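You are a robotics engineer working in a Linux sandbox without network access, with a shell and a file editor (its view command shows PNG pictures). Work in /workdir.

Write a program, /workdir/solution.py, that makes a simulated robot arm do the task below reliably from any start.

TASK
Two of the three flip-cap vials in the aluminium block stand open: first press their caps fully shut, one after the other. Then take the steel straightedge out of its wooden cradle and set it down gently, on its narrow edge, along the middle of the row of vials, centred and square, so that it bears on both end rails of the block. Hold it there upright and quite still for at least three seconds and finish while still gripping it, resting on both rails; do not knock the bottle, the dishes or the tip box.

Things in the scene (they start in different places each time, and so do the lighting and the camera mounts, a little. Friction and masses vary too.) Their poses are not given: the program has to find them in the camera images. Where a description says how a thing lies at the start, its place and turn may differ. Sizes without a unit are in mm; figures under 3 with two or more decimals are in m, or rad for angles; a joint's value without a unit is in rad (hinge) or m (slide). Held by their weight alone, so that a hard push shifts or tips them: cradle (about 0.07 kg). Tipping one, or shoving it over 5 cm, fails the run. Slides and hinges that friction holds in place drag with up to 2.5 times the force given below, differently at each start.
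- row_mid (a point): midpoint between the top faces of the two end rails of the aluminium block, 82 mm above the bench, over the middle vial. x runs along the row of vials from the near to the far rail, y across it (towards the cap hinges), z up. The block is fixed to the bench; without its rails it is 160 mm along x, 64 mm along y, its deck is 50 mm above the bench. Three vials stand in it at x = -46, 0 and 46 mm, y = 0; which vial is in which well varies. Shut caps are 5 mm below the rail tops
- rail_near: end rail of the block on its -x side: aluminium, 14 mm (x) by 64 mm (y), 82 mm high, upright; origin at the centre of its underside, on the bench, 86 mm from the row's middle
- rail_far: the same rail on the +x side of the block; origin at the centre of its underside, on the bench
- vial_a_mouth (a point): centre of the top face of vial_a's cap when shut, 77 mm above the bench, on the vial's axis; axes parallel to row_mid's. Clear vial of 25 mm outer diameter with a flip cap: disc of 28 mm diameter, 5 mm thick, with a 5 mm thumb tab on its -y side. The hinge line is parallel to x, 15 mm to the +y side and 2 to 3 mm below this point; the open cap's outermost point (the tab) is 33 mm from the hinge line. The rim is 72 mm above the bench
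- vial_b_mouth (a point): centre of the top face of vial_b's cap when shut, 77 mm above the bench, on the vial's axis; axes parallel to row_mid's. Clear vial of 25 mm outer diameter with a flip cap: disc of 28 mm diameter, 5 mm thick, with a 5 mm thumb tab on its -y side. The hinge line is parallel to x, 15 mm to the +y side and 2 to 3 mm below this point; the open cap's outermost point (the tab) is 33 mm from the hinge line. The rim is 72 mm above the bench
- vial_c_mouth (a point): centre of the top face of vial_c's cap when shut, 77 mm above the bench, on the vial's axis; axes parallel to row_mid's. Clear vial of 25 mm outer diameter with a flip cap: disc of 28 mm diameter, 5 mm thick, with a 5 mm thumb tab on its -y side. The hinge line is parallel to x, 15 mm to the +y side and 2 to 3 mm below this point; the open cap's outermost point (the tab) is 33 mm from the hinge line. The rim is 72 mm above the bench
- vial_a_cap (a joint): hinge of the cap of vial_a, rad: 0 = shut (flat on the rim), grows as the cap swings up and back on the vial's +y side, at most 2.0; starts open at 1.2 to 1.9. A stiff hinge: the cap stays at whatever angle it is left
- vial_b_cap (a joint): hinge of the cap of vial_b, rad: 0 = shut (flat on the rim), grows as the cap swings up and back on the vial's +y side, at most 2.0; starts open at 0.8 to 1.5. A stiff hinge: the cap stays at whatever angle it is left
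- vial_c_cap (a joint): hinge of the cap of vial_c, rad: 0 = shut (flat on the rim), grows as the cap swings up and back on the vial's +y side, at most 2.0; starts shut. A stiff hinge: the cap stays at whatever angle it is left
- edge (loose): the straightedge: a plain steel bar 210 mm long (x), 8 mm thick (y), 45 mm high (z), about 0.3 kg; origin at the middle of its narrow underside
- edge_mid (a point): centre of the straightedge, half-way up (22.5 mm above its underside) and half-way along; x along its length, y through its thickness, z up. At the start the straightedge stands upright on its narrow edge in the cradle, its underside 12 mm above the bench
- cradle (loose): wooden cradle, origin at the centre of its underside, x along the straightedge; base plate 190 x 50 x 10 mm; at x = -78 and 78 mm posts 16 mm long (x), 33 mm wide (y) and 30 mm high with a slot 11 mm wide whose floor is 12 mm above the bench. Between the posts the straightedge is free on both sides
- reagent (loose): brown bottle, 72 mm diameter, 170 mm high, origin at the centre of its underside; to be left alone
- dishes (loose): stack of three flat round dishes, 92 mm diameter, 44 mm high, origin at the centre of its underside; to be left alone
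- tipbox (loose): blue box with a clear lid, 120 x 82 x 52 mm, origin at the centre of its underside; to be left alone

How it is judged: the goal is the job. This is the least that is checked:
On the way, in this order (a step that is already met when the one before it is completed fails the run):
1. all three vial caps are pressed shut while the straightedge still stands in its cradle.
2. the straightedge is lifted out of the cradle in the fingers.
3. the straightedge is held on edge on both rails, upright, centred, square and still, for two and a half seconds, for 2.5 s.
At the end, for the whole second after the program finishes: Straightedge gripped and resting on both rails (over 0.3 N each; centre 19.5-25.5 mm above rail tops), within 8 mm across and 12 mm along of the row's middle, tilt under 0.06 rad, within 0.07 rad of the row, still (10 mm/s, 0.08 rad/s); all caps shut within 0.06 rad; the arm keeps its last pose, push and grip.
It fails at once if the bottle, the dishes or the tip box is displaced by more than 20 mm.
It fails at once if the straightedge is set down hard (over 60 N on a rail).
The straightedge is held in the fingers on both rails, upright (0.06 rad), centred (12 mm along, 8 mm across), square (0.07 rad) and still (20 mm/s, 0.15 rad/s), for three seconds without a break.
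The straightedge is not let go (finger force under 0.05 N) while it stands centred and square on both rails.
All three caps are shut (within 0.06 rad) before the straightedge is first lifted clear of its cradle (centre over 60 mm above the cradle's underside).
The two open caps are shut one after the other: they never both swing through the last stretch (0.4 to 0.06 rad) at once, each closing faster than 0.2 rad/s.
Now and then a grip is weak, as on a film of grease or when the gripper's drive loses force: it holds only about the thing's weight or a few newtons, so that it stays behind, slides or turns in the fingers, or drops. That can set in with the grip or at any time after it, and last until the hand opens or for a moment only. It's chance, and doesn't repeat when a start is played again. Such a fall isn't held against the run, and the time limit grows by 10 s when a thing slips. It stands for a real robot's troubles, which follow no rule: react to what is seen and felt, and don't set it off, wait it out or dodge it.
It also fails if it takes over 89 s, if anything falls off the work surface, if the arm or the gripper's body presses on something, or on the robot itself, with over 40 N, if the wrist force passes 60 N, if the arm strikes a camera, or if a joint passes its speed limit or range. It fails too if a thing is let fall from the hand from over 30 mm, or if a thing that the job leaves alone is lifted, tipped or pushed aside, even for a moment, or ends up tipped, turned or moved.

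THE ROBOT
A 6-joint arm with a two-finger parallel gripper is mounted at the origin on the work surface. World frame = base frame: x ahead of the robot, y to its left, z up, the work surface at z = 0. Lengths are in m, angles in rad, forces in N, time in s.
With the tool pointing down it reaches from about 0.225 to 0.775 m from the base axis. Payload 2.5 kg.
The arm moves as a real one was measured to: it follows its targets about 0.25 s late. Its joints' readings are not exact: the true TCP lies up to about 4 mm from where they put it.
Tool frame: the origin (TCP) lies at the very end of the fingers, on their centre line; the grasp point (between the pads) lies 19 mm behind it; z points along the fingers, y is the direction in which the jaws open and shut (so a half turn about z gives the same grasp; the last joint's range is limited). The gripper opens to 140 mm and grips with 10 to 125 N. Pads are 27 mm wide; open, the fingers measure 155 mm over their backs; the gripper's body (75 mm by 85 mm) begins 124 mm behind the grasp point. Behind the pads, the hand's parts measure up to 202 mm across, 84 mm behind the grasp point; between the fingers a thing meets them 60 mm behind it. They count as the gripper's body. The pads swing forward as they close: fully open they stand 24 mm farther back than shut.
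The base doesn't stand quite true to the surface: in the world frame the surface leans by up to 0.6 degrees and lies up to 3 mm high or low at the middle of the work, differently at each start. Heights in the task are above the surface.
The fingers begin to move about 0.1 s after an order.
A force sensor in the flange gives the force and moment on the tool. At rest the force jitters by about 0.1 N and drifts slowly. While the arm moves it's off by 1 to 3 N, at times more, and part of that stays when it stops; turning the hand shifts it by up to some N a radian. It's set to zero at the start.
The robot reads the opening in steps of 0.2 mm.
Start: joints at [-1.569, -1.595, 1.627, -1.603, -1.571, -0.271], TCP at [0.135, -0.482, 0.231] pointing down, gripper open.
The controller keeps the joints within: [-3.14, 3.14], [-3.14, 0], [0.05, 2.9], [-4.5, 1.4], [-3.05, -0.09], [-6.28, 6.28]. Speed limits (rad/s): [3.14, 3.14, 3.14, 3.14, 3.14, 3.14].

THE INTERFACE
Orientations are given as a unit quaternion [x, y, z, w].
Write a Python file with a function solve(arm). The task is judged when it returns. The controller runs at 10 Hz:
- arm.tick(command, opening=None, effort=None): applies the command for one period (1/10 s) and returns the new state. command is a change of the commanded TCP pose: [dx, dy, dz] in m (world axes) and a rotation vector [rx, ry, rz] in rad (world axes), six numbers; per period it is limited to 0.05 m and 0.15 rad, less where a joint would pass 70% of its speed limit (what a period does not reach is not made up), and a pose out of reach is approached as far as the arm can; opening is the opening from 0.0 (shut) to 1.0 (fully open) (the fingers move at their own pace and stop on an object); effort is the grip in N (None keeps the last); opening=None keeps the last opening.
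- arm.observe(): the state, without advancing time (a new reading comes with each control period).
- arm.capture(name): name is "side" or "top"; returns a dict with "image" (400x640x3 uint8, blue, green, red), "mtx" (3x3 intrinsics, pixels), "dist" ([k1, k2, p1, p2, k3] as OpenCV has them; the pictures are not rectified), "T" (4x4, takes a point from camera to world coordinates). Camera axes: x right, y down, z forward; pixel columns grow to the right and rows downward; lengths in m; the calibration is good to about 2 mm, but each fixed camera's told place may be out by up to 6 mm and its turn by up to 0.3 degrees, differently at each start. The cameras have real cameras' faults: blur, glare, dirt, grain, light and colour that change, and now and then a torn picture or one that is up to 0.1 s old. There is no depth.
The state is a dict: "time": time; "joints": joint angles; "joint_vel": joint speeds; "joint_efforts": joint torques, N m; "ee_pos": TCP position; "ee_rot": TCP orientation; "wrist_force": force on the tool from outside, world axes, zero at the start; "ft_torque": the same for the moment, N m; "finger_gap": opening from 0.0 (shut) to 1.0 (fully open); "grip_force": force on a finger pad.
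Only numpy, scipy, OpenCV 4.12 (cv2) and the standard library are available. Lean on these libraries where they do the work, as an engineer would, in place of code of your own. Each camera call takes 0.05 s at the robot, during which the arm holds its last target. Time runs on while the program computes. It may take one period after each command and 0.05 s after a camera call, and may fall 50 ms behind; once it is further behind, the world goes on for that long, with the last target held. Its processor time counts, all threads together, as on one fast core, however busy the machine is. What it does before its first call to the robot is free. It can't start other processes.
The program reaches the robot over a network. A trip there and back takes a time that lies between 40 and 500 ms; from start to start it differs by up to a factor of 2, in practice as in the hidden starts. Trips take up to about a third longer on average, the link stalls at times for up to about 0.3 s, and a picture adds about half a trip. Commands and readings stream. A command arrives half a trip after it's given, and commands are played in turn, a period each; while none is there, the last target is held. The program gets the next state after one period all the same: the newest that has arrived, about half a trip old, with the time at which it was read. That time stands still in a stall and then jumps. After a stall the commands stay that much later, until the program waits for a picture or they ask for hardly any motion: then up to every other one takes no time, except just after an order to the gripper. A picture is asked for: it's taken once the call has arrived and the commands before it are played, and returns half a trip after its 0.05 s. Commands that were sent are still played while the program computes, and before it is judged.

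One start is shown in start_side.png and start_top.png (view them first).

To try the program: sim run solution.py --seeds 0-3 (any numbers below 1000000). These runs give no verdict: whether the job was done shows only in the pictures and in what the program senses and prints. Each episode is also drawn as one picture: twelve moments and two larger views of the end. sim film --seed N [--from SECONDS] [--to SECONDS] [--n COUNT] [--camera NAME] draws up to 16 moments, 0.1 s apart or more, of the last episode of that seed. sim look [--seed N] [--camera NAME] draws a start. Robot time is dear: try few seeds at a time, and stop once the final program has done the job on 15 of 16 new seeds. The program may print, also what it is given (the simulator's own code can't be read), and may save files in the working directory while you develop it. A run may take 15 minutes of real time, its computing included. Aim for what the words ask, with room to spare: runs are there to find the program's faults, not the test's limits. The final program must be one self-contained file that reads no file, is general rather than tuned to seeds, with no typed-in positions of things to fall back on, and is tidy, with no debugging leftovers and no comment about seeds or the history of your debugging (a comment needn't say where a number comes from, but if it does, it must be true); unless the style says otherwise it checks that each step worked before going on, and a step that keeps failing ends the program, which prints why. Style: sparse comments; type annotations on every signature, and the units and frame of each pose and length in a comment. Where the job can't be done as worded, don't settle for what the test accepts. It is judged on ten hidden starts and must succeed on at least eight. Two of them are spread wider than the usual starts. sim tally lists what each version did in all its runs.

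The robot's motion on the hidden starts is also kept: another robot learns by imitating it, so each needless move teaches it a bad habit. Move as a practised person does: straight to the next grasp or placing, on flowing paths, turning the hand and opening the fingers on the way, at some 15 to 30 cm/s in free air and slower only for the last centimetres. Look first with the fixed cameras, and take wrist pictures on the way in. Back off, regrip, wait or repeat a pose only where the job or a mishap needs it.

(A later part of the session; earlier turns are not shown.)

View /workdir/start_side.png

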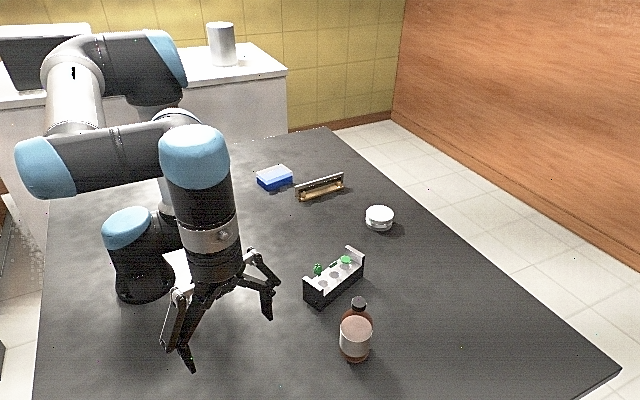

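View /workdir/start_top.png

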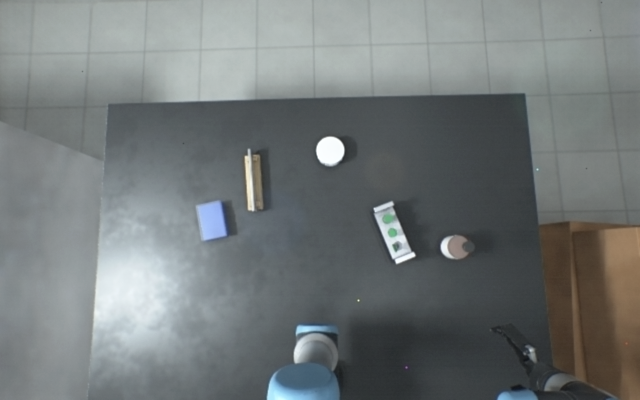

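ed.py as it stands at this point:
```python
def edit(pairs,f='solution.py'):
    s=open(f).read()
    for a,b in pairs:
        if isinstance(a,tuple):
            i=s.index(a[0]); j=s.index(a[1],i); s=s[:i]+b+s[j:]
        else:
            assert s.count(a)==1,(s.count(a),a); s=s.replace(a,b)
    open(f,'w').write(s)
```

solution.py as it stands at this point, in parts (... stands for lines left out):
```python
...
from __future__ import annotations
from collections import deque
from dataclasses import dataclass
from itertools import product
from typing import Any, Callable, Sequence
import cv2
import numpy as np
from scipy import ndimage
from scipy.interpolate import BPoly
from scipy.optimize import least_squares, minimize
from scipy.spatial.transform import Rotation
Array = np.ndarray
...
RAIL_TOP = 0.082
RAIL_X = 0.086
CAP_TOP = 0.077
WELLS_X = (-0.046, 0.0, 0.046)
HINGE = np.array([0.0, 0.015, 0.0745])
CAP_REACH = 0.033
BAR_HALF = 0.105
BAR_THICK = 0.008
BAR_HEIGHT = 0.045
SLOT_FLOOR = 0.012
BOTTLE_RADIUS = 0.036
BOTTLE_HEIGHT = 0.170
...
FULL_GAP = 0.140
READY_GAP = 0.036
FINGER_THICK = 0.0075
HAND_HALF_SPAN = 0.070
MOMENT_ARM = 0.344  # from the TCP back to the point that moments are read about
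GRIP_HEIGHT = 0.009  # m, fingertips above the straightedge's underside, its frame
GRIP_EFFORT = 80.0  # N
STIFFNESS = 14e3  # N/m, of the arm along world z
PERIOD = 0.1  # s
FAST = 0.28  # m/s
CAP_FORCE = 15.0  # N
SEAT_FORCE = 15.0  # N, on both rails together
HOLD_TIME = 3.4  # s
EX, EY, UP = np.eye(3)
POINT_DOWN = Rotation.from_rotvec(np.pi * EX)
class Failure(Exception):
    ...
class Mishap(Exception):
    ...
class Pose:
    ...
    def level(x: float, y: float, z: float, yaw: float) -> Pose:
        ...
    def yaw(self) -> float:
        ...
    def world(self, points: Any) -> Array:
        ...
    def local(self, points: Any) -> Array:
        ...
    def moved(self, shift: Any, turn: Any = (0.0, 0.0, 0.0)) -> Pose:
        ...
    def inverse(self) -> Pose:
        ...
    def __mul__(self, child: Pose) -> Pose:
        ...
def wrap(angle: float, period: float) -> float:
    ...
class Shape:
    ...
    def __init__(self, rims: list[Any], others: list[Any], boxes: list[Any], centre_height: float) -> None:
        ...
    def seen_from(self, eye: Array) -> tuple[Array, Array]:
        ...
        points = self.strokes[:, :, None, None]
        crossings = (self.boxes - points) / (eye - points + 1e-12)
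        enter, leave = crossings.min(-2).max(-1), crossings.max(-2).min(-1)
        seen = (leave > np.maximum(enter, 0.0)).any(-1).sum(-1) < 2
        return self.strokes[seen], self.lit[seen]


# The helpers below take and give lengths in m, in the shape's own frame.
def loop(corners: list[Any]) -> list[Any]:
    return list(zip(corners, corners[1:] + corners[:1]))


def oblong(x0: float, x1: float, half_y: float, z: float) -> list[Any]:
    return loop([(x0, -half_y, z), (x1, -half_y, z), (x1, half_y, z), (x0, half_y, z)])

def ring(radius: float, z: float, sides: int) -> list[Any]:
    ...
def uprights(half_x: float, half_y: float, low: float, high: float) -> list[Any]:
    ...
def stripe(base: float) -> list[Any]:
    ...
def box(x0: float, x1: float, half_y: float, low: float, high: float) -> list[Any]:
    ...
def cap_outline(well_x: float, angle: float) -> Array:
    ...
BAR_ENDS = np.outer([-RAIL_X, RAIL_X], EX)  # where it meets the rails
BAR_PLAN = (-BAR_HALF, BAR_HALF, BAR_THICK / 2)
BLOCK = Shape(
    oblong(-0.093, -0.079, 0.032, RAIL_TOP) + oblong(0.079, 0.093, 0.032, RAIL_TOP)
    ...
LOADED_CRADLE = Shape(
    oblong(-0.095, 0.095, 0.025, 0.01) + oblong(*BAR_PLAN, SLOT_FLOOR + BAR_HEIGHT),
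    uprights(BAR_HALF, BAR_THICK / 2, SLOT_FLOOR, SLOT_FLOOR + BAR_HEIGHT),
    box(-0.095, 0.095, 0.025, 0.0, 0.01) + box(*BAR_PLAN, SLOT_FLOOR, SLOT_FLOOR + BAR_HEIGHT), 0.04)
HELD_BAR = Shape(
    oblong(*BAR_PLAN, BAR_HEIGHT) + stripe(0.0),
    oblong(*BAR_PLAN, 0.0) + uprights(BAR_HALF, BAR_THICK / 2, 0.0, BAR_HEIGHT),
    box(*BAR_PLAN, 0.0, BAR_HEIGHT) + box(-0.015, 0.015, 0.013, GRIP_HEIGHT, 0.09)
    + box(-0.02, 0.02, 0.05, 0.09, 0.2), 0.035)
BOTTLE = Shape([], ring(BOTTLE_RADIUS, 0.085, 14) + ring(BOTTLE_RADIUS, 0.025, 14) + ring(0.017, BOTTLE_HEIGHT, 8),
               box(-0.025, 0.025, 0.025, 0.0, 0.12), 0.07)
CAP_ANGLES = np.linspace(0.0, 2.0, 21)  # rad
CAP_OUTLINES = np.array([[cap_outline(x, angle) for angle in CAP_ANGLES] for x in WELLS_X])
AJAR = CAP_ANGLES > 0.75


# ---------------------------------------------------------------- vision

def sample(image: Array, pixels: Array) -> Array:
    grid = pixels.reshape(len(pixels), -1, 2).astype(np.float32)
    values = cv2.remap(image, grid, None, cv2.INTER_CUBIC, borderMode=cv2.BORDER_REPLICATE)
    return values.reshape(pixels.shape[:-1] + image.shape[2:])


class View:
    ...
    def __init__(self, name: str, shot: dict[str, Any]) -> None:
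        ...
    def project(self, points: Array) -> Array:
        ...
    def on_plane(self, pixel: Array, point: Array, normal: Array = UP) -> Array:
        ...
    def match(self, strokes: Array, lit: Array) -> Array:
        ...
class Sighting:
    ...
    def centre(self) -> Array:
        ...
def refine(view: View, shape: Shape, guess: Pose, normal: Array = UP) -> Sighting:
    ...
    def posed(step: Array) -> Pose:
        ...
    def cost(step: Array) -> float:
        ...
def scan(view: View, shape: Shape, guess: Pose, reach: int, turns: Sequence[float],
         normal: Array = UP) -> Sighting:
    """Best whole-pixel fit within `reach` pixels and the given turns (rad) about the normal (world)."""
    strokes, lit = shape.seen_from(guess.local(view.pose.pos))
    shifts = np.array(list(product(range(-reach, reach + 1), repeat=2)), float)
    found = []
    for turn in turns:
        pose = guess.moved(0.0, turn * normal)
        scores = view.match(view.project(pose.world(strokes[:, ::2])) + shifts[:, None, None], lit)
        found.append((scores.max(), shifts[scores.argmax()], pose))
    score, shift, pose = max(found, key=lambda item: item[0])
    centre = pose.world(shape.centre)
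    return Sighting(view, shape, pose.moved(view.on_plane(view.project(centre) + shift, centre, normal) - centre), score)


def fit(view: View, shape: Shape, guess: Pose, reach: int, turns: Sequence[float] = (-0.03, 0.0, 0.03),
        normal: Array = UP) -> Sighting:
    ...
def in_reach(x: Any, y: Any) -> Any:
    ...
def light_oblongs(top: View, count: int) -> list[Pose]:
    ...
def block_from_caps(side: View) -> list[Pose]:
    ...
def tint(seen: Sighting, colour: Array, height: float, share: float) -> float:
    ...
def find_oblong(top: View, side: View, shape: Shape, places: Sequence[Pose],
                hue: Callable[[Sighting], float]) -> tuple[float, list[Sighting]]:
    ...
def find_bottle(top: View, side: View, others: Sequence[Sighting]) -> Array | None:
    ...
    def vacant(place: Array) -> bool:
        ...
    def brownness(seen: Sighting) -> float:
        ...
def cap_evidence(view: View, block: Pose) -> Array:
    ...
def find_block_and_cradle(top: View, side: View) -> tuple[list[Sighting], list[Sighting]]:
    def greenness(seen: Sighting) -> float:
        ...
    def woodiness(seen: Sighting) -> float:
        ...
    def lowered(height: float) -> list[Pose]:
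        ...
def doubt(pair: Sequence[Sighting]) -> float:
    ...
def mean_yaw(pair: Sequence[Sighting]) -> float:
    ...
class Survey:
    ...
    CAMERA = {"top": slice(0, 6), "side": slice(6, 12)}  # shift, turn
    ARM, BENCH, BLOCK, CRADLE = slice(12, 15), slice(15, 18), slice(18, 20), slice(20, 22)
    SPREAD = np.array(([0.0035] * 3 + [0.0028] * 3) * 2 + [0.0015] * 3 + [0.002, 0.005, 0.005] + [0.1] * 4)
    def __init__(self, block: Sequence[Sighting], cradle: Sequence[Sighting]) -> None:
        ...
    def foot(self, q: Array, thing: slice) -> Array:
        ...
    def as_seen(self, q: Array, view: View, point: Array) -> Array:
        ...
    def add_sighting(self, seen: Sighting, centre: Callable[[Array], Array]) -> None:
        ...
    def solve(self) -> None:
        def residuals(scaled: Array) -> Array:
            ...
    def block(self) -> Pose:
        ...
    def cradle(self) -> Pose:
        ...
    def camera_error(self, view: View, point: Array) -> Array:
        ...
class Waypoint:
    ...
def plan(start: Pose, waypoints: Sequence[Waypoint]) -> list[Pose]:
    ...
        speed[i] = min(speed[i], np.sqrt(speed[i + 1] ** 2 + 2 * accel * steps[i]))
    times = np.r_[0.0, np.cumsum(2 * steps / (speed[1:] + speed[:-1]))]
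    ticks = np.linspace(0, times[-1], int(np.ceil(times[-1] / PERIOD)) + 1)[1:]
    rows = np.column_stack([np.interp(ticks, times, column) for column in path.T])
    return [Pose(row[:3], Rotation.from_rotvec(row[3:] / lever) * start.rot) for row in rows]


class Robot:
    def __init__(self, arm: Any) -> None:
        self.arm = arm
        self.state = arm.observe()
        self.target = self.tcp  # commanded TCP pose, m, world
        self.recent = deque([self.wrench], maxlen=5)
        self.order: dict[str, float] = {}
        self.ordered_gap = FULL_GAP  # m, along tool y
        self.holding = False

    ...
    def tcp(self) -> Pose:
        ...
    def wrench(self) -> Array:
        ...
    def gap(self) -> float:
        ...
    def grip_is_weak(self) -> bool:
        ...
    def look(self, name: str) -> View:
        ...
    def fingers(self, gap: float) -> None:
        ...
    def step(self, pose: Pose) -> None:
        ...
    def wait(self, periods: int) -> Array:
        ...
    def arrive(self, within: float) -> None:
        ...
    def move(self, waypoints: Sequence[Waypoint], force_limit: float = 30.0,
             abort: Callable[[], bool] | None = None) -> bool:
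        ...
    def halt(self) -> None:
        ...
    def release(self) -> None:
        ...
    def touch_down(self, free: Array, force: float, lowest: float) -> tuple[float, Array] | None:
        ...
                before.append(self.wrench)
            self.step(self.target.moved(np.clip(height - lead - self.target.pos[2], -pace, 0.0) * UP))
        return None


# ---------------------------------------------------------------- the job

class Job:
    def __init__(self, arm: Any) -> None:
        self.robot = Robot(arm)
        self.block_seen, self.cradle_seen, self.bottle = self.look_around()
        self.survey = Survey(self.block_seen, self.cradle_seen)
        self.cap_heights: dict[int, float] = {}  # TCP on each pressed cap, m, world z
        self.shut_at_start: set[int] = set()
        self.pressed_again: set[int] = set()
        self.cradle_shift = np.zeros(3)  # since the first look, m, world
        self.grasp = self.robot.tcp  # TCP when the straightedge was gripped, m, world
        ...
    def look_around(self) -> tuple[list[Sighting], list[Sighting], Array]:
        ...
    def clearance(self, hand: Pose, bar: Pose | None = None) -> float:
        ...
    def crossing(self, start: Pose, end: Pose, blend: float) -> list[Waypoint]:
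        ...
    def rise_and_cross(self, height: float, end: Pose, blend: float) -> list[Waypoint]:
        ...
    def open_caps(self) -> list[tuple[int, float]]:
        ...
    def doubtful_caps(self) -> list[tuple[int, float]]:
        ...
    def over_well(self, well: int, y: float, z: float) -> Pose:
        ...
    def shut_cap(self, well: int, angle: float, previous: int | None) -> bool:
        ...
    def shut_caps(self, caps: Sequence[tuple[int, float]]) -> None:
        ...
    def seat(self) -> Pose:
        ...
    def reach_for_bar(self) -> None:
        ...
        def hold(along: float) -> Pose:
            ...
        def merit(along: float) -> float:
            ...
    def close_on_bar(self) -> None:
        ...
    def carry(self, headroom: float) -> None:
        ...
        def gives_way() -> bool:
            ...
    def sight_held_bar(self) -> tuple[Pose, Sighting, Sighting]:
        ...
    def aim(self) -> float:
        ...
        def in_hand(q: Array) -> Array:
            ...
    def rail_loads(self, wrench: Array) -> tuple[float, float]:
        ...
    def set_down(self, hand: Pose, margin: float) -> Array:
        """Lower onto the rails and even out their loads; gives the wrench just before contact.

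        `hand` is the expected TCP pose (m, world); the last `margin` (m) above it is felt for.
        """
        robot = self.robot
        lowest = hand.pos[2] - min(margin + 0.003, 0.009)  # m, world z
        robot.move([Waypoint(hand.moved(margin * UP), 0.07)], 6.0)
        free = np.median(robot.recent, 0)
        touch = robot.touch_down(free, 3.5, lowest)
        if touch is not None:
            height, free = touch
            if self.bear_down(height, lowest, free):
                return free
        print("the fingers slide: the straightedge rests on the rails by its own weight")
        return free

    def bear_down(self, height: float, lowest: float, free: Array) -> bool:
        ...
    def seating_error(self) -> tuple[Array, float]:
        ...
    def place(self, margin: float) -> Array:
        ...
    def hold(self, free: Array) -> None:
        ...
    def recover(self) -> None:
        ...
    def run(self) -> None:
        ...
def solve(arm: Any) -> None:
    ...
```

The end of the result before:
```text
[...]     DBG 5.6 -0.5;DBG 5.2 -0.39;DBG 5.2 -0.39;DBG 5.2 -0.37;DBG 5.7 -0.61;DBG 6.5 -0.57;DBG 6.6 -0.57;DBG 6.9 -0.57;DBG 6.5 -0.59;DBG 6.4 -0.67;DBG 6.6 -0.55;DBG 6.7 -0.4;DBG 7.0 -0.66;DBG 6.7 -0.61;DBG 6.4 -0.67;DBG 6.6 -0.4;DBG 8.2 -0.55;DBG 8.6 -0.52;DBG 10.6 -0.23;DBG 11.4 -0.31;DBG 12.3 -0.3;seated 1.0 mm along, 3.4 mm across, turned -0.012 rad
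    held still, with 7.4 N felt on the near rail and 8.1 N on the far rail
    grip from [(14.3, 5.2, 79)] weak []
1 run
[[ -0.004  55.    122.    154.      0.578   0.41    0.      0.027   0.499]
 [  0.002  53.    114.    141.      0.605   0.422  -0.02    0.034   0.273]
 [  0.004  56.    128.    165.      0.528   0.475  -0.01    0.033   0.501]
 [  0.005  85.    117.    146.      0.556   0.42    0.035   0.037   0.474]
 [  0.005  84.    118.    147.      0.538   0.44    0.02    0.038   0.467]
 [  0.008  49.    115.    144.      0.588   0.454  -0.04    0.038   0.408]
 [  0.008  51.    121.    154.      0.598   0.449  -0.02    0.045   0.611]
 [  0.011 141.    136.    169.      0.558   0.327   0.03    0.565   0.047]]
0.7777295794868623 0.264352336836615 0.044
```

```bash
cd /workdir; sed -i '/DBG/d' solution.py; python3 - <<'E'
from ed import edit
edit([("    return Sighting(view, shape, pose.moved(view.on_plane(view.project(centre) + shift, centre, normal) - centre), score)","    offset = view.on_plane(view.project(centre) + shift, centre, normal) - centre\n    return Sighting(view, shape, pose.moved(offset), score)"),
("# ---------------------------------------------------------------- vision\n","# ---------------------------------------------------------------- vision\n# Poses and points here are in m, in the world frame as the camera's told calibration has it.\n"),
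("CAP_ANGLES] for x in WELLS_X])","CAP_ANGLES] for x in WELLS_X])  # m, block frame"),
("# The helpers below","\n# The helpers below") if False else ("class Job:\n",'class Job:\n    """The task\'s steps. Poses and lengths are in m and rad, in the arm\'s world frame, unless noted."""\n\n'),
("class Robot:\n",'class Robot:\n    """The arm and its commanded pose. Poses and lengths are in m, world frame, unless noted."""\n\n'),
("gives the wrench just before contact.","gives the wrench from just before contact."),
])
E
awk 'length>120' solution.py; python3 -m pyflakes solution.py 2>/dev/null; sed -n '/^class Job/,$p' solution.py; sim run solution.py --seeds 100-115 | sed 's/(forces smoothed.*limit)//' | grep -v printed: | tee final.txt
```

```text
class Job:
    """The task's steps. Poses and lengths are in m and rad, in the arm's world frame, unless noted."""

    def __init__(self, arm: Any) -> None:
        self.robot = Robot(arm)
        self.block_seen, self.cradle_seen, self.bottle = self.look_around()
        self.survey = Survey(self.block_seen, self.cradle_seen)
        self.cap_heights: dict[int, float] = {}  # TCP on each pressed cap, m, world z
        self.shut_at_start: set[int] = set()
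        self.pressed_again: set[int] = set()
        self.cradle_shift = np.zeros(3)  # since the first look, m, world
        self.grasp = self.robot.tcp  # TCP when the straightedge was gripped, m, world
        self.grip = Pose.level(0.0, 0.0, 0.0, 0.0)  # straightedge, m, tool frame
        self.shifted = False

    def look_around(self) -> tuple[list[Sighting], list[Sighting], Array]:
        blocks, cradles, bottle = [], [], None
        for looks in range(1, 6):
            top, side = self.robot.look("top"), self.robot.look("side")
            block, cradle = find_block_and_cradle(top, side)
            blocks.append(block)
            cradles.append(cradle)
            block, cradle = min(blocks, key=doubt), min(cradles, key=doubt)
            bottle = find_bottle(top, side, block + cradle) if bottle is None else bottle
            if max(doubt(block), doubt(cradle)) < min(looks, 2) and bottle is not None:
                break
        if max(doubt(block), doubt(cradle)) > 3 or bottle is None:
            raise Failure("cannot make out the block, the cradle and the bottle in both cameras")
        return block, cradle, bottle

    def clearance(self, hand: Pose, bar: Pose | None = None) -> float:
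        """Level distance (m) from the bottle to the hand and the straightedge (poses in the world)."""
        line = np.linspace(-1, 1, 15)[:, None]
        parts = [(hand.world(line * (HAND_HALF_SPAN - 0.02) * EY), 0.025)]
        if bar is not None:
            parts.append((bar.world(line * BAR_HALF * EX), BAR_THICK))
        return min(np.linalg.norm((p - self.bottle)[:, :2], axis=1).min() - r for p, r in parts) - BOTTLE_RADIUS

    def crossing(self, start: Pose, end: Pose, blend: float) -> list[Waypoint]:
        """The way between two raised TCP poses (m, world): straight, or over the bottle if that is in it."""
        poses = plan(start, [Waypoint(end, 0.15)])
        room = np.array([self.clearance(p, p * self.grip if self.robot.holding else None) for p in poses])
        safe = BOTTLE_HEIGHT + 0.045  # m, world z
        tight = [p for p, r in zip(poses, room) if r < min(0.04, room[0] - 0.004, room[-1] - 0.004)]
        over = [p.moved((safe - p.pos[2]) * UP) for p in tight[:1] + tight[1:][-1:] if p.pos[2] < safe]
        return [Waypoint(p) for p in over] + [Waypoint(end, blend=blend)]

    def rise_and_cross(self, height: float, end: Pose, blend: float) -> list[Waypoint]:
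        """Straight up to `height` (m, world z) if below it, then across to the TCP pose `end`."""
        here = self.robot.target
        if here.pos[2] > height - 0.005:
            return self.crossing(here, end, blend)
        raised = here.moved((height - here.pos[2]) * UP)
        return [Waypoint(raised, 0.2)] + self.crossing(raised, end, blend)

    # ------------------------------------------------------------ caps

    def open_caps(self) -> list[tuple[int, float]]:
        """Well and angle (rad) of the two caps that look most open, the one nearer the cradle last."""
        evidence = sum(cap_evidence(s.view, s.pose) for s in self.block_seen)
        shutness = evidence[:, 0] - evidence[:, AJAR].max(1)
        *wells, third = np.argsort(shutness)
        if shutness[third] > 5:
            self.shut_at_start.add(int(third))
        block, cradle = self.survey.block, self.survey.cradle
        wells = sorted(wells, key=lambda w: -np.linalg.norm(block.world(WELLS_X[w] * EX) - cradle.pos))
        return [(int(w), float(CAP_ANGLES[AJAR][evidence[w, AJAR].argmax()])) for w in wells]

    def doubtful_caps(self) -> list[tuple[int, float]]:
        """Well and assumed angle (rad) of caps not seen shut; where the view is blocked, touch counts."""
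        views = np.array([cap_evidence(self.robot.look(s.view.name), s.pose) for s in self.block_seen])
        flat, ajar = views[:, :, 0], views[:, :, AJAR].max(2)
        top, side = (flat > 15) & (flat > 0.8 * flat.max(1, keepdims=True)) & (flat > ajar - 3)
        known = self.pressed_again if top.sum() == 2 else self.shut_at_start | set(self.cap_heights)
        wells = [well for well in range(3) if not (top[well] or side[well] or well in known)]
        self.pressed_again.update(wells)
        return [(well, CAP_ANGLES[-1]) for well in wells]

    def over_well(self, well: int, y: float, z: float) -> Pose:
        # y, z in m, block frame; gives the TCP pose in the world
        return self.survey.block * Pose(np.array([WELLS_X[well], y, z]), POINT_DOWN)

    def shut_cap(self, well: int, angle: float, previous: int | None) -> bool:
        """Tip the cap (open by `angle`, rad) over from behind with the shut fingers and press it home."""
        robot, block = self.robot, self.survey.block
        # m, block frame
        behind = HINGE[1] + CAP_REACH * max(-np.cos(min(angle + 0.35, 2.0)), 0.0) + FINGER_THICK + 0.014
        sweep, press_y = 0.094, -0.005
        near = CAP_TOP + (0.0 if self.cap_heights else 0.0045)
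        if previous is None:
            above = self.over_well(well, behind, 0.14)
            way = self.rise_and_cross(above.pos[2], above, 0.02)
        else:
            way = [Waypoint(self.over_well(previous, press_y, sweep), 0.15),
                   Waypoint(self.over_well(previous, behind + 0.004, sweep), 0.15, 0.015)]
        way += [Waypoint(self.over_well(well, behind, sweep), 0.15, 0.010),
                Waypoint(self.over_well(well, 0.003, sweep), 0.07, 0.008),
                Waypoint(self.over_well(well, press_y, near), 0.03)]
        free = [robot.wrench]
        for pose in plan(robot.target, way):
            _, y, z = block.local(robot.tcp.pos)
            if z > RAIL_TOP:
                robot.fingers(0.0)
            if y > behind - 0.012 or z > 0.12:
                free.append(robot.wrench)
            elif len(free) > 1 and np.linalg.norm((robot.wrench - free[-1])[:3]) > 30:
                robot.halt()
                return False
            robot.step(pose)
        touch = robot.touch_down(np.median(free[-3:], 0), CAP_FORCE, block.pos[2] + CAP_TOP - 0.012)
        if touch is None:
            return False
        robot.step(robot.target.moved(0.003 * UP))
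        self.cap_heights[well] = touch[0]
        self.survey.felt_height = min(self.cap_heights.values()) - CAP_TOP
        self.survey.solve()
        print(f"cap in well {well} pressed home at z = {touch[0] * 1e3:.1f} mm")
        return True

    def shut_caps(self, caps: Sequence[tuple[int, float]]) -> None:
        """Press the caps (well, angle in rad) until all stop at the same height."""
        for _ in range(3):
            previous = None
            for well, angle in caps:
                self.cap_heights.pop(well, None)
                previous = well if self.shut_cap(well, angle, previous) else None
            limit = min(self.cap_heights.values(), default=0.0) + 0.0018  # m, world z
            wells = {well for well, _ in caps} | set(self.cap_heights)
            caps = [(well, CAP_ANGLES[-1]) for well in wells if self.cap_heights.get(well, np.inf) > limit]
            if not caps:
                return
        raise Failure("a cap does not come down onto its rim")

    # ------------------------------------------------------------ straightedge

    @property
    def seat(self) -> Pose:
        # the straightedge on the rails, m, world
        return self.survey.block.moved(RAIL_TOP * UP)

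    def reach_for_bar(self) -> None:
        """Straddle the straightedge in its cradle, as near its middle as the bottle allows."""
        def hold(along: float) -> Pose:
            # TCP, m, straightedge frame
            return Pose(np.array([along, 0.0, GRIP_HEIGHT]), POINT_DOWN)

        def merit(along: float) -> float:
            room = min(self.clearance(bar * hold(along)), self.clearance(seat * hold(along)), 0.012)
            return room - 0.02 * abs(along)

        robot, seat, cradle = self.robot, self.seat, self.survey.cradle
        bar = Pose.level(*(cradle.pos + self.cradle_shift + SLOT_FLOOR * UP),
                         seat.yaw + wrap(cradle.yaw - seat.yaw, np.pi))
        in_bar = hold(max(np.linspace(-0.045, 0.045, 19), key=merit))
        self.grip, grasp = in_bar.inverse(), bar * in_bar
        way = [Waypoint(grasp, 0.12)]
        if np.linalg.norm((grasp.pos - robot.target.pos)[:2]) > 0.012:
            height = seat.pos[2] + 0.035  # m, world z
            way = self.rise_and_cross(height, grasp.moved((height - grasp.pos[2]) * UP), 0.03) + way
        free = robot.wrench
        for index, pose in enumerate(plan(robot.target, way)):
            if index == 4:
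                robot.fingers(READY_GAP)
            robot.step(pose)
            if robot.tcp.pos[2] > bar.pos[2] + BAR_HEIGHT + 0.01:
                free = robot.wrench
            elif robot.wrench[2] - free[2] > 10:
                robot.halt()
                robot.move([Waypoint(robot.target.moved(0.02 * UP))], np.inf)
                raise Mishap("the fingers came down on something")
        robot.arrive(0.03)

    def close_on_bar(self) -> None:
        robot = self.robot
        robot.arrive(0.0015)
        robot.fingers(0.0)
        for _ in range(15):
            robot.wait(1)
            if robot.gap < 1.3 * BAR_THICK and robot.state["grip_force"] > 0.3:
                robot.holding, self.grasp, self.shifted = True, robot.tcp, False
                return
        raise Mishap("the fingers did not close on the straightedge")

    def carry(self, headroom: float) -> None:
        """Bring the straightedge to `headroom` (m, world z) above the rails."""
        robot = self.robot
        start, above = robot.target, (self.seat * self.grip.inverse()).moved(headroom * UP)
        way = self.rise_and_cross(above.pos[2], above, 0.0)

        def gives_way() -> bool:
            return 0.0005 < robot.tcp.pos[2] - self.grasp.pos[2] < 0.012 and robot.grip_is_weak

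        if robot.move(way, 14.0, gives_way):
            robot.arrive(0.004)
        elif np.linalg.norm(robot.target.pos - self.grasp.pos) > 0.03:
            raise Mishap("the straightedge ran into something")
        else:
            robot.move([Waypoint(start, 0.03)], 10.0)
            robot.wait(3)
            robot.release()
            raise Mishap("the grip gave way as the lift began")

    def sight_held_bar(self) -> tuple[Pose, Sighting, Sighting]:
        """The held straightedge in the side camera (m, that camera's world): where it is expected,
        its fit if held as gripped, and its fit if it slid or turned between the pads."""
        for _ in range(3):
            side = self.robot.look("side")
            bar = self.robot.tcp * self.grip
            bar = bar.moved(self.survey.camera_error(side, bar.pos))
            firm = fit(side, HELD_BAR, bar, 3)
            loose = fit(side, HELD_BAR, bar.moved(-0.012 * UP), 7, np.linspace(-0.4, 0.4, 21), bar.rot.apply(EY))
            if max(firm.score, loose.score) > 0.6:
                return bar, firm, loose
        raise Mishap("the straightedge is not seen in the fingers")

    def aim(self) -> float:
        """Correct the survey and the grip from a picture; gives the doubt left in height (m, world z)."""
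        expected, firm, loose = self.sight_held_bar()
        survey, hand, grasp, shift = self.survey, self.robot.tcp, self.grasp, self.cradle_shift
        sag = (expected.world(BAR_ENDS) - loose.pose.world(BAR_ENDS))[:, 2].max()  # m, world z
        self.shifted |= loose.score > (0.97 if sag > 0.009 else 1.15) * firm.score
        if self.shifted:
            print("the straightedge has shifted in the fingers")
            self.grip = hand.inverse() * loose.pose.moved(-survey.camera_error(loose.view, loose.pose.pos))
            return 0.008

        def in_hand(q: Array) -> Array:
            # m, tool frame; the jaws centre it along y
            return grasp.local(survey.foot(q, Survey.CRADLE) + shift + SLOT_FLOOR * UP) * [1, 0, 1]

        survey.add_sighting(firm, lambda q: hand.world(in_hand(q)) + HELD_BAR.centre)
        survey.solve()
        self.grip = Pose(in_hand(survey.best), self.grip.rot)
        return float(np.clip(sag, 0.0045, 0.009))

    def rail_loads(self, wrench: Array) -> tuple[float, float]:
        """Total load on the rails (N) and its moment about the row's y axis at its middle (N m)."""
        lever = self.seat.pos - self.robot.tcp.world(-MOMENT_ARM * UP)  # m, world
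        moment = wrench[3:] - np.cross(lever, wrench[:3])
        return float(wrench[2]), float(moment @ self.seat.rot.apply(EY))

    def set_down(self, hand: Pose, margin: float) -> Array:
        """Lower onto the rails and even out their loads; gives the wrench from just before contact.

        `hand` is the expected TCP pose (m, world); the last `margin` (m) above it is felt for.
        """
        robot = self.robot
        lowest = hand.pos[2] - min(margin + 0.003, 0.009)  # m, world z
        robot.move([Waypoint(hand.moved(margin * UP), 0.07)], 6.0)
        free = np.median(robot.recent, 0)
        touch = robot.touch_down(free, 3.5, lowest)
        if touch is not None:
            height, free = touch
            if self.bear_down(height, lowest, free):
                return free
        print("the fingers slide: the straightedge rests on the rails by its own weight")
        return free

    def bear_down(self, height: float, lowest: float, free: Array) -> bool:
        """Load both rails alike from first contact at `height`; False if the fingers slide.

        `height` and `lowest` are of the TCP, in m, world z.
        """
        robot = self.robot
        robot.step(robot.target.moved((height - 0.9 * SEAT_FORCE / STIFFNESS - robot.target.pos[2]) * UP))
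        robot.wait(3)
        settled = 0
        for _ in range(120):
            load, moment = self.rail_loads(robot.wrench - free)
            good = abs(load - SEAT_FORCE) < 0.45 * SEAT_FORCE and abs(moment) < 0.4 * RAIL_X * load
            settled = settled + 1 if good else 0
            if settled == 3:
                return True
            if robot.tcp.pos[2] < (max(lowest, height - 0.003) if robot.grip_is_weak and load > 3 else lowest):
                return False
            sink, turn = max(0.2 * (SEAT_FORCE - load) / STIFFNESS, -3e-4), 0.002 * moment * (load > 3)
            robot.step(robot.target.moved(-sink * UP, turn * self.seat.rot.apply(EY)))
        raise Failure("the straightedge does not come to bear on both rails")

    def seating_error(self) -> tuple[Array, float]:
        """Offset (m, block frame) and turn (rad) of the resting straightedge from the row's middle."""
        seat = self.block_seen[1].pose.moved(RAIL_TOP * UP)
        fits = [fit(self.robot.look("side"), HELD_BAR, seat, 4) for _ in range(3)]
        if np.median([s.score for s in fits]) < 0.5:
            raise Mishap("the straightedge is not seen on the rails")
        errors = np.median([np.r_[seat.local(s.pose.pos), s.pose.yaw - seat.yaw] for s in fits], 0)
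        return errors[:3], float(errors[3])

    def place(self, margin: float) -> Array:
        """Seat the straightedge centred and square, feeling for the last `margin` (m, world z)."""
        robot = self.robot
        hand = self.seat * self.grip.inverse()
        lowest = hand.pos[2] - 0.002  # m, world z
        for slack in (1.0, 1.2, 1.4, 1.6):
            free = self.set_down(hand, margin)
            offset, turn = self.seating_error()
            print(f"seated {offset[0] * 1e3:.1f} mm along, {offset[1] * 1e3:.1f} mm across, turned {turn:.3f} rad")
            square = abs(turn) < 0.045 * slack
            if square and abs(offset[0]) < 0.006 * slack and abs(offset[1]) < 0.0038 * slack:
                return free
            hand = Pose(np.r_[robot.target.pos[:2], max(robot.tcp.pos[2], lowest)], robot.target.rot)
            robot.move([Waypoint(hand.moved(0.003 * UP), 0.03)])
            robot.arrive(0.0015)
            hand, margin = hand.moved(-0.85 * self.seat.rot.apply(offset), (0.0 if square else -turn / 2) * UP), 0.002
        raise Failure("the straightedge cannot be centred on the row")

    def hold(self, free: Array) -> None:
        """Keep still for HOLD_TIME, counted afresh whenever the load jumps."""
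        robot = self.robot
        steady, since = [robot.wrench], robot.state["time"]
        for _ in range(150):
            wrench = robot.wait(1)
            if abs(wrench[2] - steady[-1][2]) > 4:
                steady, since = [], robot.state["time"]
            steady.append(wrench)
            if robot.state["time"] - since > HOLD_TIME:
                load, moment = self.rail_loads(np.mean(steady, 0) - free)
                near, far = (load + moment / RAIL_X) / 2, (load - moment / RAIL_X) / 2
                print(f"held still, with {near:.1f} N felt on the near rail and {far:.1f} N on the far rail")
                return
        raise Failure("the straightedge does not keep still")

    def recover(self) -> None:
        """Open the empty hand and find the straightedge in its cradle again."""
        robot, before = self.robot, self.cradle_seen[1]
        robot.release()
        for _ in range(3):
            seen = fit(robot.look("side"), LOADED_CRADLE, before.pose, 4)
            if seen.score > 0.65 * before.score:
                self.cradle_shift = seen.pose.pos - before.pose.pos
                return
        raise Failure("the straightedge has fallen outside its cradle and cannot be taken up on edge")

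    def run(self) -> None:
        self.shut_caps(self.open_caps())
        caps_checked = False
        for _ in range(6):
            try:
                headroom = 0.07 if self.robot.holding else 0.035  # m, world z
                if not self.robot.holding:
                    self.reach_for_bar()
                    doubtful = [] if caps_checked else self.doubtful_caps()
                    if doubtful:
                        print("a cap does not look shut")
                        self.shut_caps(doubtful)
                        continue
                    caps_checked = True
                    self.close_on_bar()
                self.carry(headroom)
                self.hold(self.place(self.aim()))
                return
            except Mishap as mishap:
                print(mishap)
                if not self.robot.holding:
                    self.recover()
        raise Failure("too many mishaps")


def solve(arm: Any) -> None:
    try:
        Job(arm).run()
    except Failure as reason:
        print(f"stopped: {reason}")
seed 100: ran (26.88 s, 0.68 s of it while the program computed)
  peaks : {'wrist_N': 24.56, 'joint_speed': 0.39}
    cap in well 0 pressed home at z = 74.6 mm
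    cap in well 2 pressed home at z = 74.2 mm
    seated 1.6 mm along, -0.5 mm across, turned -0.005 rad
    held still, with 7.3 N felt on the near rail and 5.2 N on the far rail
seed 101: ran (25.07 s, 0.49 s of it while the program computed)
  peaks : {'wrist_N': 23.74, 'joint_speed': 0.27}
    cap in well 2 pressed home at z = 75.1 mm
    cap in well 1 pressed home at z = 74.8 mm
    seated -0.7 mm along, -1.9 mm across, turned -0.001 rad
    held still, with 6.6 N felt on the near rail and 5.5 N on the far rail
seed 102: ran (25.85 s, 0.86 s of it while the program computed)
  peaks : {'wrist_N': 31.05, 'joint_speed': 0.29}
    cap in well 0 pressed home at z = 75.2 mm
    cap in well 1 pressed home at z = 75.0 mm
    seated 4.8 mm along, 0.6 mm across, turned -0.010 rad
    held still, with 7.5 N felt on the near rail and 6.2 N on the far rail
seed 103: ran (26.49 s, 0.75 s of it while the program computed)
  peaks : {'wrist_N': 29.56, 'joint_speed': 0.15}
    cap in well 0 pressed home at z = 72.7 mm
    cap in well 2 pressed home at z = 73.1 mm
    seated 1.8 mm along, -0.3 mm across, turned -0.010 rad
    held still, with 6.3 N felt on the near rail and 6.4 N on the far rail
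seed 104: ran (26.04 s, 0.52 s of it while the program computed)
  peaks : {'wrist_N': 26.4, 'joint_speed': 0.24}
    cap in well 0 pressed home at z = 75.9 mm
    cap in well 2 pressed home at z = 75.3 mm
    seated 0.9 mm along, 2.6 mm across, turned -0.028 rad
    held still, with 7.4 N felt on the near rail and 4.7 N on the far rail
seed 105: ran (26.43 s, 0.48 s of it while the program computed)
  peaks : {'wrist_N': 26.95, 'joint_speed': 0.23}
    cap in well 2 pressed home at z = 77.9 mm
    cap in well 1 pressed home at z = 78.0 mm
    seated 4.2 mm along, 0.7 mm across, turned -0.015 rad
    held still, with 6.9 N felt on the near rail and 5.7 N on the far rail
seed 106: ran (30.85 s, 0.62 s of it while the program computed)
  peaks : {'wrist_N': 27.19, 'joint_speed': 0.25}
    cap in well 0 pressed home at z = 74.3 mm
    cap in well 1 pressed home at z = 74.6 mm
    a cap does not look shut
    cap in well 2 pressed home at z = 74.8 mm
    seated -2.8 mm along, -3.4 mm across, turned -0.002 rad
    held still, with 7.0 N felt on the near rail and 6.5 N on the far rail
seed 107: ran (29.67 s, 0.56 s of it while the program computed)
  peaks : {'wrist_N': 26.1, 'joint_speed': 0.22}
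    cap in well 2 pressed home at z = 74.4 mm
    cap in well 0 pressed home at z = 75.0 mm
    the straightedge has shifted in the fingers
    seated -4.8 mm along, -6.6 mm across, turned -0.003 rad
    seated -1.0 mm along, -1.2 mm across, turned -0.002 rad
    held still, with 7.5 N felt on the near rail and 6.8 N on the far rail
seed 108: ran (26.0 s, 0.81 s of it while the program computed)
  peaks : {'wrist_N': 27.44, 'joint_speed': 0.29}
    cap in well 0 pressed home at z = 78.4 mm
    cap in well 2 pressed home at z = 79.0 mm
    seated 0.2 mm along, 2.0 mm across, turned 0.009 rad
    held still, with 7.6 N felt on the near rail and 5.2 N on the far rail
seed 109: ran (26.16 s, 0.53 s of it while the program computed)
  peaks : {'wrist_N': 28.92, 'joint_speed': 0.18}
    cap in well 2 pressed home at z = 80.7 mm
    cap in well 0 pressed home at z = 80.4 mm
    seated -0.2 mm along, -0.8 mm across, turned -0.000 rad
    held still, with 4.1 N felt on the near rail and 8.1 N on the far rail
seed 110: ran (28.18 s, 1.0 s of it while the program computed)
  peaks : {'wrist_N': 27.97, 'joint_speed': 0.2}
    cap in well 0 pressed home at z = 75.3 mm
    cap in well 2 pressed home at z = 76.1 mm
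    seated -3.9 mm along, -5.2 mm across, turned -0.005 rad
    seated -0.7 mm along, -0.6 mm across, turned -0.003 rad
    held still, with 7.4 N felt on the near rail and 7.3 N on the far rail
seed 111: ran (25.75 s, 0.68 s of it while the program computed)
  peaks : {'wrist_N': 34.37, 'joint_speed': 0.28}
    cap in well 0 pressed home at z = 77.0 mm
    cap in well 1 pressed home at z = 76.9 mm
    seated 1.7 mm along, 3.3 mm across, turned -0.005 rad
    held still, with 6.5 N felt on the near rail and 7.4 N on the far rail
seed 112: ran (28.51 s, 0.62 s of it while the program computed)
  peaks : {'wrist_N': 28.92, 'joint_speed': 0.26}
    cap in well 0 pressed home at z = 71.5 mm
    cap in well 2 pressed home at z = 72.1 mm
    seated 0.4 mm along, 3.1 mm across, turned -0.007 rad
    held still, with 6.3 N felt on the near rail and 6.0 N on the far rail
seed 113: ran (25.03 s, 0.33 s of it while the program computed)
  peaks : {'wrist_N': 28.47, 'joint_speed': 0.23}
    cap in well 1 pressed home at z = 78.6 mm
    cap in well 0 pressed home at z = 78.7 mm
    seated 1.8 mm along, -0.8 mm across, turned 0.002 rad
    held still, with 5.3 N felt on the near rail and 6.3 N on the far rail
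seed 114: ran (23.34 s, 0.82 s of it while the program computed)
  peaks : {'wrist_N': 25.6, 'joint_speed': 0.26}
    cap in well 0 pressed home at z = 74.9 mm
    cap in well 1 pressed home at z = 75.0 mm
    seated 0.8 mm along, -0.8 mm across, turned -0.007 rad
    held still, with 7.2 N felt on the near rail and 6.3 N on the far rail
seed 115: ran (26.28 s, 0.57 s of it while the program computed)
  peaks : {'wrist_N': 26.67, 'joint_speed': 0.19}
    cap in well 1 pressed home at z = 75.3 mm
    cap in well 2 pressed home at z = 75.0 mm
    seated 0.1 mm along, 0.1 mm across, turned -0.004 rad
    held still, with 5.0 N felt on the near rail and 6.7 N on the far rail
seed 100 drawn, picture: /workdir/pics/film_60_100.png
seed 101 drawn, picture: /workdir/pics/film_60_101.png
seed 102 drawn, picture: /workdir/pics/film_60_102.png
seed 103 drawn, picture: /workdir/pics/film_60_103.png
seed 104 drawn, picture: /workdir/pics/film_60_104.png
seed 105 drawn, picture: /workdir/pics/film_60_105.png
seed 106 drawn, picture: /workdir/pics/film_60_106.png
seed 107 drawn, picture: /workdir/pics/film_60_107.png
seed 108 drawn, picture: /workdir/pics/film_60_108.png
seed 109 drawn, picture: /workdir/pics/film_60_109.png
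seed 110 drawn, picture: /workdir/pics/film_60_110.png
seed 111 drawn, picture: /workdir/pics/film_60_111.png
seed 112 drawn, picture: /workdir/pics/film_60_112.png
seed 113 drawn, picture: /workdir/pics/film_60_113.png
seed 114 drawn, picture: /workdir/pics/film_60_114.png
seed 115 drawn, picture: /workdir/pics/film_60_115.png
16 run
```

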